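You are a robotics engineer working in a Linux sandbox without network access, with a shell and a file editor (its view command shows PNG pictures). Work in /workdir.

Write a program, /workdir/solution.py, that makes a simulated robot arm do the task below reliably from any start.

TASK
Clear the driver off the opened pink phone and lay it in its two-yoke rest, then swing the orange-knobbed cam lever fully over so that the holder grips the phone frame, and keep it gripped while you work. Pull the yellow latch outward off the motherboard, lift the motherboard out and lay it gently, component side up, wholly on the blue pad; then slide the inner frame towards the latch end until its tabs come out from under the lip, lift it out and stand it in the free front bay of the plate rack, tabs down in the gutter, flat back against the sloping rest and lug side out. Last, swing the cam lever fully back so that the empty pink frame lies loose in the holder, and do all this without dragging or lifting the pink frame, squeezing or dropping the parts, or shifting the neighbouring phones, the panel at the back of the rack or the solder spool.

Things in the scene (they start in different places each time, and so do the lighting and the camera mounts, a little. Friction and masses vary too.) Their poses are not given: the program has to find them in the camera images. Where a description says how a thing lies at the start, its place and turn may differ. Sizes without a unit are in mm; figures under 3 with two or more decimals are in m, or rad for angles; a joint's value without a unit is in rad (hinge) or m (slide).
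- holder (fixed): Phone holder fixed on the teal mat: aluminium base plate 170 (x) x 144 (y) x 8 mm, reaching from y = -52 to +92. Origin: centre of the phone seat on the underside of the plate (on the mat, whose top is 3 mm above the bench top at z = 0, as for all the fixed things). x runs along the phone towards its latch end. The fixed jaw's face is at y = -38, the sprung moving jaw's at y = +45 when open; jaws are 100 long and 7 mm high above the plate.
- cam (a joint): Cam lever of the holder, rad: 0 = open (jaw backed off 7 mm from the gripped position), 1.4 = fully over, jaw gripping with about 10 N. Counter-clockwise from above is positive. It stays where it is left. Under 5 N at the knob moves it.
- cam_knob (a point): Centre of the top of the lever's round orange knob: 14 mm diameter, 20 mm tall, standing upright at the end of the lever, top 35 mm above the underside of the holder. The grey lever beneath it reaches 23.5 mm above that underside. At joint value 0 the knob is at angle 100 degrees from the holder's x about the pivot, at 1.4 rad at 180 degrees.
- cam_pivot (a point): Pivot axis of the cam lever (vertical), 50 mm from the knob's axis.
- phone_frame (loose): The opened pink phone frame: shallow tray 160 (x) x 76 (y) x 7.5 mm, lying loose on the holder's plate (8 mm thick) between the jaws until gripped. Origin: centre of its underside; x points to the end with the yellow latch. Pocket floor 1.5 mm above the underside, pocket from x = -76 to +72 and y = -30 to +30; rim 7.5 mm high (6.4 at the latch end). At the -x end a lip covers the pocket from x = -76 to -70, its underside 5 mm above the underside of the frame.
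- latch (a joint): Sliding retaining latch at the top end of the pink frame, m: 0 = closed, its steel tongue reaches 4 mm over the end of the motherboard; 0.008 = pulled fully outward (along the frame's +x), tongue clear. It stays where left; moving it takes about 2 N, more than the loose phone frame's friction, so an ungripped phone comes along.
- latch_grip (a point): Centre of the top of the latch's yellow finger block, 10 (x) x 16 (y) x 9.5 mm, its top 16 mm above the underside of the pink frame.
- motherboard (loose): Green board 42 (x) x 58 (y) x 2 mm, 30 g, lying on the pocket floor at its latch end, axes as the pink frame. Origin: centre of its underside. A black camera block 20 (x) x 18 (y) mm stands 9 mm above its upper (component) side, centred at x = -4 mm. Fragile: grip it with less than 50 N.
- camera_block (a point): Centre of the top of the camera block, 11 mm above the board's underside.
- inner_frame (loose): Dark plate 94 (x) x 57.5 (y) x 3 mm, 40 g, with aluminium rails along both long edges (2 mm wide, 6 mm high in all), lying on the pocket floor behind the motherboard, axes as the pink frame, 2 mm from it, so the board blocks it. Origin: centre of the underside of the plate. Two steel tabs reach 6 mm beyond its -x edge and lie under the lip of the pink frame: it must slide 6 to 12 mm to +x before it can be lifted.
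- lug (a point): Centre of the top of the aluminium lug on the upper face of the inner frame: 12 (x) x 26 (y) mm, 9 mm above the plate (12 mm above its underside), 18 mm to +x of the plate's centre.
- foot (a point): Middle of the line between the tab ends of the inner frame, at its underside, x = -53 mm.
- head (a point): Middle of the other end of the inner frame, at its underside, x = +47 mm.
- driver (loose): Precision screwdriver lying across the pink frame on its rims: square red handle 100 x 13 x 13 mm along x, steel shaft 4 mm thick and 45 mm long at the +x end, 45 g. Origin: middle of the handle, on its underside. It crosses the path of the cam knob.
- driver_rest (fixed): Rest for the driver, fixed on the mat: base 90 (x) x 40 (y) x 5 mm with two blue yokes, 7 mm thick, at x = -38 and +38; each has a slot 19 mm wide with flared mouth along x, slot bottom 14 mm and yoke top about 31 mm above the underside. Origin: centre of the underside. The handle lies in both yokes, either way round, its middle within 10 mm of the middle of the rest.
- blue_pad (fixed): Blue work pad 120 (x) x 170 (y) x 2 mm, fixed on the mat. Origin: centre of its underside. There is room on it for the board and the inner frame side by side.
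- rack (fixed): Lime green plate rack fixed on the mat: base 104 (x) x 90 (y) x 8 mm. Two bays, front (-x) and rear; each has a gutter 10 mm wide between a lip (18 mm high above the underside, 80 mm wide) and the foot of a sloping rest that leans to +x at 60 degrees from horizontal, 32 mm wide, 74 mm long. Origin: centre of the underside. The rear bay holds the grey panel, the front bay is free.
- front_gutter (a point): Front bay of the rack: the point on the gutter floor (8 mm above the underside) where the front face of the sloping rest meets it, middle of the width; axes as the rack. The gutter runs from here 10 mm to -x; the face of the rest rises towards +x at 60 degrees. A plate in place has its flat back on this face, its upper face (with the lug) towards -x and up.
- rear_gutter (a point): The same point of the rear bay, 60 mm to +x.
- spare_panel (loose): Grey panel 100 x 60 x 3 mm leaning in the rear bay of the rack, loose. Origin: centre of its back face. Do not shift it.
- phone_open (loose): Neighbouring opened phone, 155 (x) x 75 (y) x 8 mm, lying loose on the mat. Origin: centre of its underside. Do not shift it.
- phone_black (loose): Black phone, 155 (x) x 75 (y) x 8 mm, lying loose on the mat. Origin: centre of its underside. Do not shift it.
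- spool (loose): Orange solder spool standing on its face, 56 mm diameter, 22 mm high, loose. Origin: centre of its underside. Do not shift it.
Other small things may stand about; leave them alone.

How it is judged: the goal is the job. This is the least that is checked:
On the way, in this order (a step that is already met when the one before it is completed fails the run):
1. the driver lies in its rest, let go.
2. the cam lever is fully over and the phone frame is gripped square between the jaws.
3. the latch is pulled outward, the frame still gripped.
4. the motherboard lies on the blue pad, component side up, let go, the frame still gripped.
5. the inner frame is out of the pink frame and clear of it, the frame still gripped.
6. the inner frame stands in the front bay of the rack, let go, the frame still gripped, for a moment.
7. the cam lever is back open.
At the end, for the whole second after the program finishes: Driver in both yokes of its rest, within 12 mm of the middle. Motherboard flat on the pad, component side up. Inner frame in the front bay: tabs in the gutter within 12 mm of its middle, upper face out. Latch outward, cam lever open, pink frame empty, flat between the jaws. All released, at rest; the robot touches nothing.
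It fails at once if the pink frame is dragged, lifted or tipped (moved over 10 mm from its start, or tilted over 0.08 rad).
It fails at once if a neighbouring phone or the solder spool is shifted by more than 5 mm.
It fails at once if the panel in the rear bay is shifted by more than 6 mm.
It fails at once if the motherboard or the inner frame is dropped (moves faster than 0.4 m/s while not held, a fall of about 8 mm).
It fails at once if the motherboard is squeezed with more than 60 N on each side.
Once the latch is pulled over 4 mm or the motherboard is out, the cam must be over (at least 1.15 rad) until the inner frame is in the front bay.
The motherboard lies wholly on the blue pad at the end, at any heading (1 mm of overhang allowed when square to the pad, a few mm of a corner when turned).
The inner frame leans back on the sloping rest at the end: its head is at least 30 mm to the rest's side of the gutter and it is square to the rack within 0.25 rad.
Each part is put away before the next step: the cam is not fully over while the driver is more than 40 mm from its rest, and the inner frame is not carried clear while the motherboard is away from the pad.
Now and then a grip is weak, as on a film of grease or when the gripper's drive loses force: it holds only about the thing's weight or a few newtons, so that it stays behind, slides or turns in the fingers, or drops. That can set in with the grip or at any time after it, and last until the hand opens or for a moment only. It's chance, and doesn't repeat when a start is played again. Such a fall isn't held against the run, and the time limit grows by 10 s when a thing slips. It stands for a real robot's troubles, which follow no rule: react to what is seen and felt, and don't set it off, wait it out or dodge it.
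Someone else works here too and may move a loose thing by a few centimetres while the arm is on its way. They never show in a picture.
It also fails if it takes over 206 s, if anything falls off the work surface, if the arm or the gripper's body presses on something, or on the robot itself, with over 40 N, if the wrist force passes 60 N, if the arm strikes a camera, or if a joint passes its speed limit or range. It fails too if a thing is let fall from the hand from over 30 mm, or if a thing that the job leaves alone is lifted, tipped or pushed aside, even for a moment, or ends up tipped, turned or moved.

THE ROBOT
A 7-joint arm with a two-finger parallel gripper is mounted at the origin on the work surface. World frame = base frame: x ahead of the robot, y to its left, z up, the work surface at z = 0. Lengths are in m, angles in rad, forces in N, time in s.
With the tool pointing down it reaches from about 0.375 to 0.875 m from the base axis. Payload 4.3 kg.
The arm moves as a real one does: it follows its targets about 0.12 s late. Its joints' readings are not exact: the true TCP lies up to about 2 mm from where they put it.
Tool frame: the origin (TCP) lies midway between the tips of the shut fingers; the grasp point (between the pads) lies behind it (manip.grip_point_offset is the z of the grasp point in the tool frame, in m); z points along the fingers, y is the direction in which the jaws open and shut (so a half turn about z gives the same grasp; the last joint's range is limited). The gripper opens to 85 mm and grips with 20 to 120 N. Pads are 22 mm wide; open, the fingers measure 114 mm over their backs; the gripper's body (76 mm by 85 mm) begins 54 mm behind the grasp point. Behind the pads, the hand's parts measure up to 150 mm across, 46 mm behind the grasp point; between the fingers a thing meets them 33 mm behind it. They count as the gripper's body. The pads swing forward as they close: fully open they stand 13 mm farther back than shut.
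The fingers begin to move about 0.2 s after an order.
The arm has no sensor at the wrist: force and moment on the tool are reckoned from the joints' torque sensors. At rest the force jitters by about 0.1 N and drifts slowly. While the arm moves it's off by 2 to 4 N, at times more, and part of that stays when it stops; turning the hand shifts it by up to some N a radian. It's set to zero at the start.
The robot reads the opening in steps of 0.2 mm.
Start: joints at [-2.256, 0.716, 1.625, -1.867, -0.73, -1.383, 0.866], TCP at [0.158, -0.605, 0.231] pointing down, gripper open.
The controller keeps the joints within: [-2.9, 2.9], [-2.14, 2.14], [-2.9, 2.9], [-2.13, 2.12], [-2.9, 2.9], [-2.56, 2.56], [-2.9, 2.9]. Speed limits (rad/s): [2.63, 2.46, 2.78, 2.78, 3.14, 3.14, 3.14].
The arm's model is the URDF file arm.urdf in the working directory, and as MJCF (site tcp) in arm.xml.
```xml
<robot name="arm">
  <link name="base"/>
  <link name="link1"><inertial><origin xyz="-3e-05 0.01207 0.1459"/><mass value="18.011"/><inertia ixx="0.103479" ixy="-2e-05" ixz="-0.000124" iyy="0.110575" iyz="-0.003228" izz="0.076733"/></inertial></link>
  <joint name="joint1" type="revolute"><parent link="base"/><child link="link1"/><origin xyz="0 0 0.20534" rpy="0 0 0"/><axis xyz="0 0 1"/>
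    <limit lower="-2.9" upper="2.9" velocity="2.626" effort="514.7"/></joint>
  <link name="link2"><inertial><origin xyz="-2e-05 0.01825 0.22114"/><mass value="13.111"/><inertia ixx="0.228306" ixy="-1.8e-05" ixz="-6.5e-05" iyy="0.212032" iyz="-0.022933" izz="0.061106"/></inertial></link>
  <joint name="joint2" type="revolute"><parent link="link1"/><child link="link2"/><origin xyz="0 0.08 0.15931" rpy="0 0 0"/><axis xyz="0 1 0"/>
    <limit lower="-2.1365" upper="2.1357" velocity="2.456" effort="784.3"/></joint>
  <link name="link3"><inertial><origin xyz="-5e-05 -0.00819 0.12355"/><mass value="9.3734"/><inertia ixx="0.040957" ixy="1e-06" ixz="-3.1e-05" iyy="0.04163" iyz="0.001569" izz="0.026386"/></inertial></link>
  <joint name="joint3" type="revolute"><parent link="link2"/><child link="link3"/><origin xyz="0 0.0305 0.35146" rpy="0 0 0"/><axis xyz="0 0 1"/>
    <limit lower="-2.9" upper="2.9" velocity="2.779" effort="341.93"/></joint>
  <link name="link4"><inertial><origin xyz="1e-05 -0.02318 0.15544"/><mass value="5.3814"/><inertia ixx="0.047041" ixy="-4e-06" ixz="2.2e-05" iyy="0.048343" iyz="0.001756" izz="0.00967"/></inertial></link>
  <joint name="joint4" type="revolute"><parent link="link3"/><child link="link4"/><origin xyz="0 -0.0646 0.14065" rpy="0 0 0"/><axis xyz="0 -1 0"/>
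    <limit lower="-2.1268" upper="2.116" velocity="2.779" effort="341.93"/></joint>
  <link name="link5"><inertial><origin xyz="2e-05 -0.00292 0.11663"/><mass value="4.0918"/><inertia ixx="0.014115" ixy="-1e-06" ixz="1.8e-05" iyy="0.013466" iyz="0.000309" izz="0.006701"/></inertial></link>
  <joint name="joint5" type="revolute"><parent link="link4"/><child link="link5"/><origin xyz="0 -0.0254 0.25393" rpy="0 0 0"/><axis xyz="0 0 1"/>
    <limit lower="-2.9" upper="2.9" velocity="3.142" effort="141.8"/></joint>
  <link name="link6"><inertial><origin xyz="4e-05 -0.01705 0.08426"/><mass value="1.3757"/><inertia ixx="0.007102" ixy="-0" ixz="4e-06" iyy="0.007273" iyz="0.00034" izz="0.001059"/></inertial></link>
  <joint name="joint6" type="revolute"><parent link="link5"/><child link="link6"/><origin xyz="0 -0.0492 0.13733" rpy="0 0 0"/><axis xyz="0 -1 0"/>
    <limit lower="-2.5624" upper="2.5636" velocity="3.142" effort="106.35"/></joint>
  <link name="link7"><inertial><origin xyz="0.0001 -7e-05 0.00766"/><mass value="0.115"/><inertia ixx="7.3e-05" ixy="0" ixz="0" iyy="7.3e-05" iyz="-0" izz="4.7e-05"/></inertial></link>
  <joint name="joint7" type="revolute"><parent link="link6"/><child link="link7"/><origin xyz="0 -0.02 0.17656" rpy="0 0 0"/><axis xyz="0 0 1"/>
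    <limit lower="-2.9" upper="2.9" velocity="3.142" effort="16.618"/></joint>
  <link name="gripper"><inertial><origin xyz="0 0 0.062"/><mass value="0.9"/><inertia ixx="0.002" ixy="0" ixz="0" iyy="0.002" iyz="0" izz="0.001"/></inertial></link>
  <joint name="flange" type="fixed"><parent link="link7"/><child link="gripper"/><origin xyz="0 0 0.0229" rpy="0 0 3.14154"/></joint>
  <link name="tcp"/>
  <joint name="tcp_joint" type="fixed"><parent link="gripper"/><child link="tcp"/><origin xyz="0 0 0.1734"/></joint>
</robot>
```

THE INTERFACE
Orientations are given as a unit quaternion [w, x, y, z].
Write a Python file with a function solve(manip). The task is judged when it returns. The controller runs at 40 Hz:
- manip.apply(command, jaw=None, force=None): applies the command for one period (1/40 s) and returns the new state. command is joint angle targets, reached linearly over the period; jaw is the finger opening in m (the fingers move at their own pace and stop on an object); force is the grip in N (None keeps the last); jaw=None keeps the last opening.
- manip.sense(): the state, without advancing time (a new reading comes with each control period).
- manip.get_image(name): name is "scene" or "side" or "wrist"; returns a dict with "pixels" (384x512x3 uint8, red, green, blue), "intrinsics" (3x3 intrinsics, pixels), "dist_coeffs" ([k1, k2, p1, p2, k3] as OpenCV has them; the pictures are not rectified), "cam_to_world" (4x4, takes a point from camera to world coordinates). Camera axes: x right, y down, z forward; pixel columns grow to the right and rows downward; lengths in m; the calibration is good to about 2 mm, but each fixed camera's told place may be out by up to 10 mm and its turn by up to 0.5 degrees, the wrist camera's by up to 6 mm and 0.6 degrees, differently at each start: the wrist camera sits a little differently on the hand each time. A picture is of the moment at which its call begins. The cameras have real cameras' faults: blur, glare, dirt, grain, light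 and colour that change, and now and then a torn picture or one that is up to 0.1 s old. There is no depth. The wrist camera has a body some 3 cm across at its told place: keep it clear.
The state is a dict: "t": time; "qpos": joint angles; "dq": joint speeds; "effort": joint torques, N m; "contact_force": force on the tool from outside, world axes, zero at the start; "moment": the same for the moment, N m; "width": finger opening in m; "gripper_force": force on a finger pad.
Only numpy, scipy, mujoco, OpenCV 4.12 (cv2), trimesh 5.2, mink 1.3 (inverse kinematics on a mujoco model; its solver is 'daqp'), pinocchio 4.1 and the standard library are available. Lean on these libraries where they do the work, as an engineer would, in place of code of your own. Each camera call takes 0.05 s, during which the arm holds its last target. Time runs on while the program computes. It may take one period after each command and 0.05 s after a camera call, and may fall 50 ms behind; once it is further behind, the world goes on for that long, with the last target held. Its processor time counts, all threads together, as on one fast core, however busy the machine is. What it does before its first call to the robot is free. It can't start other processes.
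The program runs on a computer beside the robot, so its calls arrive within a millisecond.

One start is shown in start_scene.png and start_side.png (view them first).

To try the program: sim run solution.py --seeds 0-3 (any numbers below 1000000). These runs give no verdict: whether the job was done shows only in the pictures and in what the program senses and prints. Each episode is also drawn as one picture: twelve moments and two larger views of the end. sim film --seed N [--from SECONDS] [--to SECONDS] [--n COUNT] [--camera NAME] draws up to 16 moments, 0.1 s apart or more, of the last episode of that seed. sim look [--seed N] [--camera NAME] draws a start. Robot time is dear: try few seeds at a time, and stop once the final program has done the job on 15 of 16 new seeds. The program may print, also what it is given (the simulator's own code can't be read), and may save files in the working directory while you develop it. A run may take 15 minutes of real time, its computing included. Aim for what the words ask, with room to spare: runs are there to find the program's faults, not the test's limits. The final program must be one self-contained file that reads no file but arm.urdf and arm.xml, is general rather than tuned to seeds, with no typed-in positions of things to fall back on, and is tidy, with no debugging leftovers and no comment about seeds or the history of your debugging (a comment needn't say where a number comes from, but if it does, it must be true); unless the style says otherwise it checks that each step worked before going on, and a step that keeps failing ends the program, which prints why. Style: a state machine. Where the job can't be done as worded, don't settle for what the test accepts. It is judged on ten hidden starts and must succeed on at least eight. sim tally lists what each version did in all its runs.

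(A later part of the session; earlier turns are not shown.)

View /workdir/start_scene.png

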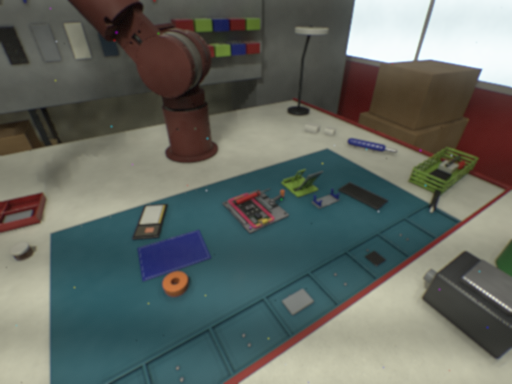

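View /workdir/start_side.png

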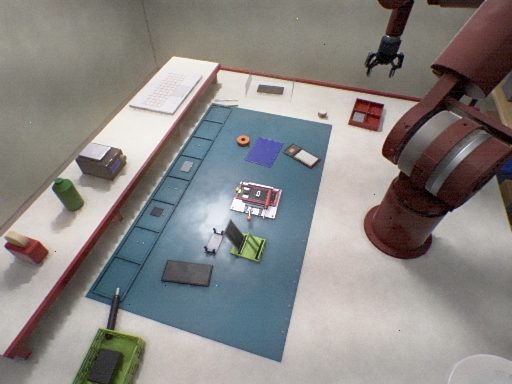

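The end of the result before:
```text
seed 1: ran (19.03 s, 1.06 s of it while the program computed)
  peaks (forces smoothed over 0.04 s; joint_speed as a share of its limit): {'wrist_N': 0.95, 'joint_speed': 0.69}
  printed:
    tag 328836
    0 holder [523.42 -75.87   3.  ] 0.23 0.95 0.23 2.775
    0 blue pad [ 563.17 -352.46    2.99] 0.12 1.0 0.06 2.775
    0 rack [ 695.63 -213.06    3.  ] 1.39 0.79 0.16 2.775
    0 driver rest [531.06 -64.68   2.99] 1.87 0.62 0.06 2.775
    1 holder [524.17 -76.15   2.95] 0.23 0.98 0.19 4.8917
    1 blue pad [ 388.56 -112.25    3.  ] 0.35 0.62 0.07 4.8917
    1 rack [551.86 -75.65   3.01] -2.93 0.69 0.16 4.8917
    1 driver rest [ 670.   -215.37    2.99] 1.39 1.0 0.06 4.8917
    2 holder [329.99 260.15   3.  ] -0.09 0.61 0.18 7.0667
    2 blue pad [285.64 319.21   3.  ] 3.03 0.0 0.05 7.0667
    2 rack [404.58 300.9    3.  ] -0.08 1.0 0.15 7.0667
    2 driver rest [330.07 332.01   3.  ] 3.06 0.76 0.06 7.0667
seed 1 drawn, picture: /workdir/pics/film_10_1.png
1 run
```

```bash
cd /workdir; sim run dev/p4.py --seeds 4,6,12,17,19,24,28,30 | grep -E "^seed.*(ran|stop)|tag"; cat > dev/off.py <<'E'
import glob,pickle,sys,time
for f in sorted(glob.glob('src/*.py')): exec(compile(open(f).read(),f,'exec'))
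np.set_printoptions(precision=2,suppress=True,linewidth=220)
def draw(img,v,sh,pose,s=1):
    m=v.match(sh,pose,3);_,px,_,vis=(a[0] for a in v.outline(sh,pose[None]))
    for p in px[vis]:cv2.circle(img,tuple(int(c) for c in (p+.5)*s),1,(0,0,255),-1)
    for p in m.pixels[abs(misfit(m,pose))<1.5]:cv2.circle(img,tuple(int(c) for c in (p+.5)*s),1,(0,255,0),-1)
def sheet(I,n,f='m.png'):
    I=list(I);I+=[I[0]*0]*(-len(I)%n);cv2.imwrite(f,np.vstack([np.hstack(I[i:i+n]) for i in range(0,len(I),n)]))
E
cat > dev/o1.py <<'E'
exec(open('dev/off.py').read())
I=[];R=[]
for f in sorted(glob.glob('data/sv_*.pkl')):
    D=pickle.load(open(f,'rb'));e=Eye(None,None);V=[View(e,*d) for d in D];best={};print(f,len(D),V[1].noise)
    for sh in (HOLDER,PAD,RACK,REST):
        S=[e.search_area(sh,v,(*(xyz(v.tool)[:2]+[30,0]),3),(170,170)) for v in V[:3]];i=np.argmax([s.quality for s in S]);best[sh]=(V[i],S[i].pose)
        print('  ',sh.name,xyz(S[i].pose),np.array([s.quality for s in S]))
    if len(D)<8:continue
    H=best[HOLDER][1];G={HOLDER:H,PHONE:H@at(0,3,8),INNER_FRAME:H@at(-22,3,9.5),BOARD:H@at(48,3,9.5)};sg={}
    for sh,g in G.items():
        S=[e.search_near(sh,v,g) for v in V[4:7]];sg[sh]=[(v,s.pose) for v,s in zip(V[4:7],S)];print('  ',sh.name,np.array([s.quality for s in S]))
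    sg[HOLDER].insert(0,best[HOLDER]);sg[PAD]=[best[PAD]];sg[RACK]=[best[RACK],(V[3],e.search_near(RACK,V[3],best[RACK][1]).pose)]
    t=time.time();P=e.calibrate(sg);H=P[HOLDER];print('   mount',xyz(e.mount),np.degrees(cv2.Rodrigues(e.mount[:3,:3])[0].ravel()),time.time()-t)
    rel=lambda a,b:np.r_[xyz(inv(a)@b),yaw_of(inv(a)@b)]
    print('   phone',rel(H,P[PHONE]),'inner',rel(P[PHONE],P[INNER_FRAME]),'board',rel(P[PHONE],P[BOARD]))
    print('   single',*[rel(P[INNER_FRAME],e.refine(INNER_FRAME,[v],P[INNER_FRAME],LYING_FLAT).pose) for v in V[4:7]])
    d=e.search_area(DRIVER,V[6],xyz(H@at(0,10,15.5)),(70,50));P[DRIVER]=d.pose;print('   driver',rel(H,d.pose),d.quality)
    l=e.refine(LATCH,V[4:7],P[PHONE]@at(79),np.array([.01,.01,0,0,0,0]));P[LATCH]=l.pose;print('   latch',rel(P[PHONE],l.pose),l.quality)
    k=e.refine(KNOB,V[4:7],H@at(10,80,0,1.78),np.array([.01,.01,0,0,0,0]),(10,6,3));P[KNOB]=k.pose;print('   knob',rel(H,k.pose@at(50)),k.quality)
    r=e.search_near(REST,V[7],best[REST][1]);print('   rest',r.quality,rel(P[RACK],r.pose))
    im=[d[0]['pixels'][...,::-1].copy() for d in D]
    for sh in (HOLDER,PHONE,INNER_FRAME,BOARD,DRIVER,LATCH,KNOB):draw(im[6],V[6],sh,P[sh])
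    draw(im[7],V[7],REST,r.pose);I+=[im[6],im[7]];P[REST]=r.pose
    R.append((f,e.mount,{s.name:p for s,p in P.items()}))
sheet(I,4);pickle.dump(R,open('data/res.pkl','wb'))
E
python dev/o1.py
```

View /workdir/m.png

```text
seed 4: ran (20.22 s, 1.2 s of it while the program computed)
    tag 343946
seed 6: ran (19.2 s, 1.35 s of it while the program computed)
    tag 328063
seed 12: ran (20.2 s, 1.4 s of it while the program computed)
    tag 311216
seed 17: ran (19.77 s, 1.32 s of it while the program computed)
    tag 322196
seed 19: ran (19.42 s, 1.12 s of it while the program computed)
    tag 330488
seed 24: ran (19.47 s, 1.52 s of it while the program computed)
    tag 338013
seed 28: ran (19.33 s, 1.43 s of it while the program computed)
    tag 306605
seed 30: ran (19.34 s, 1.52 s of it while the program computed)
    tag 347714
data/sv_306605.pkl 8 [1.37 1.19 1.15 1.21 1.16 1.19]
   holder [609.37   2.01   2.93] [0.44 0.89 0.43]
   blue pad [484.36 342.15   2.97] [0.43 0.78 1.  ]
   rack [ 546.27 -290.99    2.98] [1.   0.6  0.34]
   driver rest [542.9  189.04   2.99] [0.62 0.99 0.97]
   holder [0.54 0.62 0.55]
   pink frame [0.75 0.76 0.56]
   inner frame [0.86 0.97 0.86]
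   motherboard [0.94 0.88 0.88]
   mount [-1.44 -2.3   3.48] [ 0.43 -0.04 -0.02] 0.3824806213378906
   phone [-2.42  3.02  7.98  0.01] inner [-20.77  -0.18   1.42  -0.  ] board [49.42 -0.84  1.46 -0.01]
   single [ 0.04 -0.05 -0.01 -0.  ] [-0.02  0.02 -0.01  0.  ] [-0.02  0.02 -0.01 -0.  ]
   driver [-48.48  13.01  15.47   1.39] 0.6904761904761905
   latch [79.9   0.14  0.   -0.  ] 0.7314814814814815
   knob [ -1.87 129.03   0.     1.78] 0.8928571428571429
   rest 0.9411764705882353 [-40.96 479.6    0.1    1.83]
data/sv_311216.pkl 8 [1.34 0.84 0.84 0.8  0.78 0.74]
   holder [638.68  36.12   3.  ] [0.57 0.95 0.77]
   blue pad [500.39 350.78   3.04] [0.54 0.54 1.  ]
   rack [ 421.49 -201.02    3.01] [1.   0.79 0.53]
   driver rest [ 539.26 -277.08    3.01] [1.   0.56 0.57]
   holder [0.9  0.85 0.93]
   pink frame [0.74 0.88 0.77]
   inner frame [0.96 1.   0.94]
   motherboard [1.   1.   0.97]
   mount [ 1.74 -1.66 -1.58] [-0.2  -0.47 -0.06] 0.3463420867919922
   phone [-0.81  2.79  8.22 -0.01] inner [-21.51  -0.12   1.42  -0.  ] board [49.26 -0.79  1.48 -0.01]
   single [ 0.   -0.06 -0.02 -0.  ] [-0.07  0.05 -0.01  0.  ] [ 0.07  0.01 -0.02 -0.  ]
   driver [-45.86  18.41  15.49   1.46] 0.7222222222222222
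   latch [79.7   0.19  0.   -0.  ] 0.7685185185185185
   knob [ -1.34 129.78   0.     1.78] 0.8928571428571429
   rest 0.8382352941176471 [103.55 -91.74  -0.03   1.23]
data/sv_322196.pkl 8 [0.9  0.78 0.77 0.76 0.74 0.71]
   holder [556.57  59.93   2.96] [0.57 1.   0.89]
   blue pad [447.73 428.72   3.03] [0.34 0.55 1.  ]
   rack [ 415.37 -329.      3.01] [1.   0.59 0.6 ]
   driver rest [ 676.57 -210.54    3.01] [0.75 1.   0.6 ]
   holder [0.89 0.88 0.81]
   pink frame [0.71 0.88 0.75]
   inner frame [0.94 1.   0.94]
   motherboard [1. 1. 1.]
   mount [ 0.33 -3.18 -2.14] [-0.17 -0.02  0.18] 0.4429359436035156
   phone [-1.3   3.25  8.12  0.  ] inner [-21.79   0.51   1.44  -0.  ] board [48.93 -0.92  1.44 -0.01]
   single [-0.04 -0.09 -0.02 -0.  ] [-0.05  0.12 -0.01 -0.  ] [ 0.1   0.02 -0.02 -0.  ]
   driver [-46.6   14.69  15.49   1.48] 0.6388888888888888
   latch [79.5  -0.03  0.    0.  ] 0.9629629629629629
   knob [ -1.82 129.28   0.     1.78] 0.7142857142857143
   rest 0.9411764705882353 [243.97 150.97  -0.03   1.7 ]
data/sv_328063.pkl 8 [2.57 2.19 2.09 2.27 2.09 2.22]
   holder [499.47  -8.61   3.  ] [0.33 0.96 0.42]
   blue pad [ 455.95 -199.27    3.04] [1.   0.98 0.42]
   rack [478.67 403.06   3.  ] [0.5  0.55 1.  ]
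   driver rest [668.58 -98.31   3.  ] [0.74 0.53 0.57]
   holder [0.89 0.67 0.69]
   pink frame [0.73 0.88 0.75]
   inner frame [0.95 1.   0.92]
   motherboard [1. 1. 1.]
   mount [ 3.25 -0.03 -1.71] [-0.4  -0.26 -0.29] 0.3388369083404541
   phone [ 2.38  3.87  7.99 -0.  ] inner [-22.33   0.53   1.43   0.  ] board [48.43 -0.94  1.42 -0.01]
   single [ 0.07 -0.09 -0.02 -0.  ] [-0.04  0.06 -0.01 -0.  ] [ 0.02  0.02 -0.01 -0.  ]
   driver [-46.3   11.6   15.49   1.55] 0.7222222222222222
   latch [79.09  0.04  0.   -0.  ] 0.8888888888888888
   knob [ -0.84 129.43   0.     1.78] 0.7857142857142857
   rest 0.3275862068965517 [  94.79 -522.96   -0.04    0.13]
data/sv_328836.pkl 8 [1.12 0.97 0.93 0.95 0.91 0.91]
   holder [524.19 -76.12   2.95] [0.96 0.98 0.61]
   blue pad [ 563.18 -352.46    2.99] [1.   0.65 0.45]
   rack [404.67 300.9    3.  ] [0.62 0.66 1.  ]
   driver rest [ 670.01 -215.35    2.99] [0.6  1.   0.71]
   holder [0.6  0.73 0.62]
   pink frame [0.7  0.88 0.72]
   inner frame [0.92 1.   0.91]
   motherboard [1. 1. 1.]
   mount [-3.04  1.17  2.11] [-0.4  -0.15 -0.22] 0.3148050308227539
   phone [-1.24  3.28  8.07 -0.  ] inner [-21.36   0.34   1.47  -0.  ] board [49.15 -0.88  1.55 -0.01]
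   single [ 0.01 -0.06 -0.01 -0.  ] [-0.03  0.12 -0.01 -0.  ] [-0.   -0.02 -0.   -0.  ]
   driver [-48.36  12.85  15.49   1.46] 0.7837837837837838
   latch [79.82 -0.07  0.   -0.  ] 0.9444444444444444
   knob [ -3.25 129.15   0.     1.78] 0.8620689655172413
   rest 0.9411764705882353 [ 307.06 -493.32    0.06    1.47]
data/sv_330488.pkl 8 [1.31 0.96 0.92 0.93 0.89 0.89]
   holder [583.91 -59.53   2.94] [0.96 0.98 0.37]
   blue pad [ 386.99 -340.39    3.  ] [1.   0.57 0.48]
   rack [482.7  201.07   2.99] [0.44 0.97 1.  ]
   driver rest [ 534.49 -222.55    3.  ] [1.   0.96 0.69]
   holder [0.66 0.82 0.72]
   pink frame [0.62 0.88 0.69]
   inner frame [0.91 1.   0.9 ]
   motherboard [1.   1.   0.99]
   mount [-1.88  1.4   2.73] [ 0.17 -0.09  0.07] 0.28836727142333984
   phone [-1.25  3.97  7.95  0.  ] inner [-21.     0.11   1.51   0.  ] board [49.37 -0.91  1.62 -0.01]
   single [-0.01 -0.08 -0.03  0.  ] [-0.1   0.01 -0.01  0.  ] [ 0.02 -0.03 -0.02 -0.  ]
   driver [-45.78  14.51  15.49   1.73] 0.8648648648648649
   latch [80.19  0.16  0.   -0.  ] 0.8518518518518519
   knob [ -2.87 129.3    0.     1.78] 0.9285714285714286
   rest 0.9411764705882353 [ -25.71 -426.21    0.09    1.37]
data/sv_338013.pkl 8 [1.24 1.   0.98 0.94 0.89 0.78]
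   holder [620.53 -27.74   2.93] [0.38 0.93 0.38]
   blue pad [489.15 362.07   3.  ] [0.51 0.62 1.  ]
   rack [ 532.69 -192.19    2.98] [1.   0.99 0.33]
   driver rest [ 648.08 -310.64    3.  ] [1.   0.72 0.51]
   holder [0.58 0.62 0.7 ]
   pink frame [0.62 0.7  0.51]
   inner frame [0.83 0.8  0.72]
   motherboard [0.91 0.99 0.97]
   mount [-2.53 -5.14  3.34] [ 0.06 -0.46 -0.17] 0.4265611171722412
   phone [ 0.49  3.71  7.94 -0.01] inner [-21.59  -0.56   1.55  -0.  ] board [48.75 -0.83  1.54 -0.01]
   single [-0.03 -0.15 -0.01 -0.  ] [ 0.04 -0.01 -0.   -0.  ] [ 0.08  0.04 -0.01  0.  ]
   driver [-47.77  12.64  15.46   1.41] 0.78
   latch [79.71  0.07  0.    0.  ] 0.9537037037037037
   knob [ -0.6  130.5    0.     1.78] 0.8571428571428571
   rest 0.9705882352941176 [132.76 -99.87   0.06   1.61]
data/sv_343946.pkl 8 [1.06 0.86 0.87 0.86 0.82 0.79]
   holder [529.28  85.32   2.93] [0.61 0.91 0.84]
   blue pad [434.85 313.22   2.96] [0.43 0.44 1.  ]
   rack [ 411.36 -404.22    2.98] [1.   0.55 0.68]
   driver rest [ 610.71 -163.09    3.  ] [0.97 0.97 0.62]
   holder [0.59 0.58 0.58]
   pink frame [0.73 0.5  0.51]
   inner frame [0.76 0.8  0.67]
   motherboard [1.   0.88 0.91]
   mount [ 1.04 -3.47  6.75] [-0.34 -0.15 -0.24] 0.3586287498474121
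   phone [ 1.2   3.04  7.81 -0.01] inner [-22.27   0.34   1.52   0.  ] board [48.32 -0.83  1.59 -0.01]
   single [ 0.05 -0.   -0.02 -0.  ] [-0.03 -0.07 -0.    0.  ] [ 0.01  0.03 -0.02 -0.  ]
   driver [-41.27  18.78  15.49   1.62] 0.8529411764705882
   latch [79.    0.21  0.   -0.  ] 0.9537037037037037
   knob [ -0.61 129.6    0.     1.78] 0.8571428571428571
   rest 0.9117647058823529 [245.41 199.52   0.06   1.39]
data/sv_347714.pkl 8 [2.39 2.01 1.92 2.07 1.91 2.02]
   holder [629.78   7.56   2.93] [0.49 0.88 0.46]
   blue pad [502.43 214.07   2.99] [0.54 1.   1.  ]
   rack [ 392.54 -234.55    2.99] [1.   0.68 0.76]
   driver rest [643.83 268.85   3.  ] [0.42 0.53 1.  ]
   holder [0.48 0.57 0.76]
   pink frame [0.64 0.83 0.59]
   inner frame [0.87 0.94 0.8 ]
   motherboard [0.96 0.94 1.  ]
   mount [2.39 2.8  5.36] [ 0.23 -0.55 -0.11] 0.30916404724121094
   phone [ 1.18  4.46  8.04 -0.01] inner [-21.26  -0.07   1.42   0.  ] board [48.82 -0.78  1.49 -0.01]
   single [ 0.05 -0.07 -0.02 -0.  ] [-0.06  0.04 -0.01  0.  ] [ 0.06 -0.   -0.02 -0.  ]
   driver [-42.27  18.05  15.49   1.71] 0.9714285714285714
   latch [79.6   0.26  0.   -0.  ] 0.8240740740740741
   knob [ -2.57 129.27   0.     1.78] 0.8214285714285714
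   rest 0.8823529411764706 [336.17 451.88   0.1    1.25]
```

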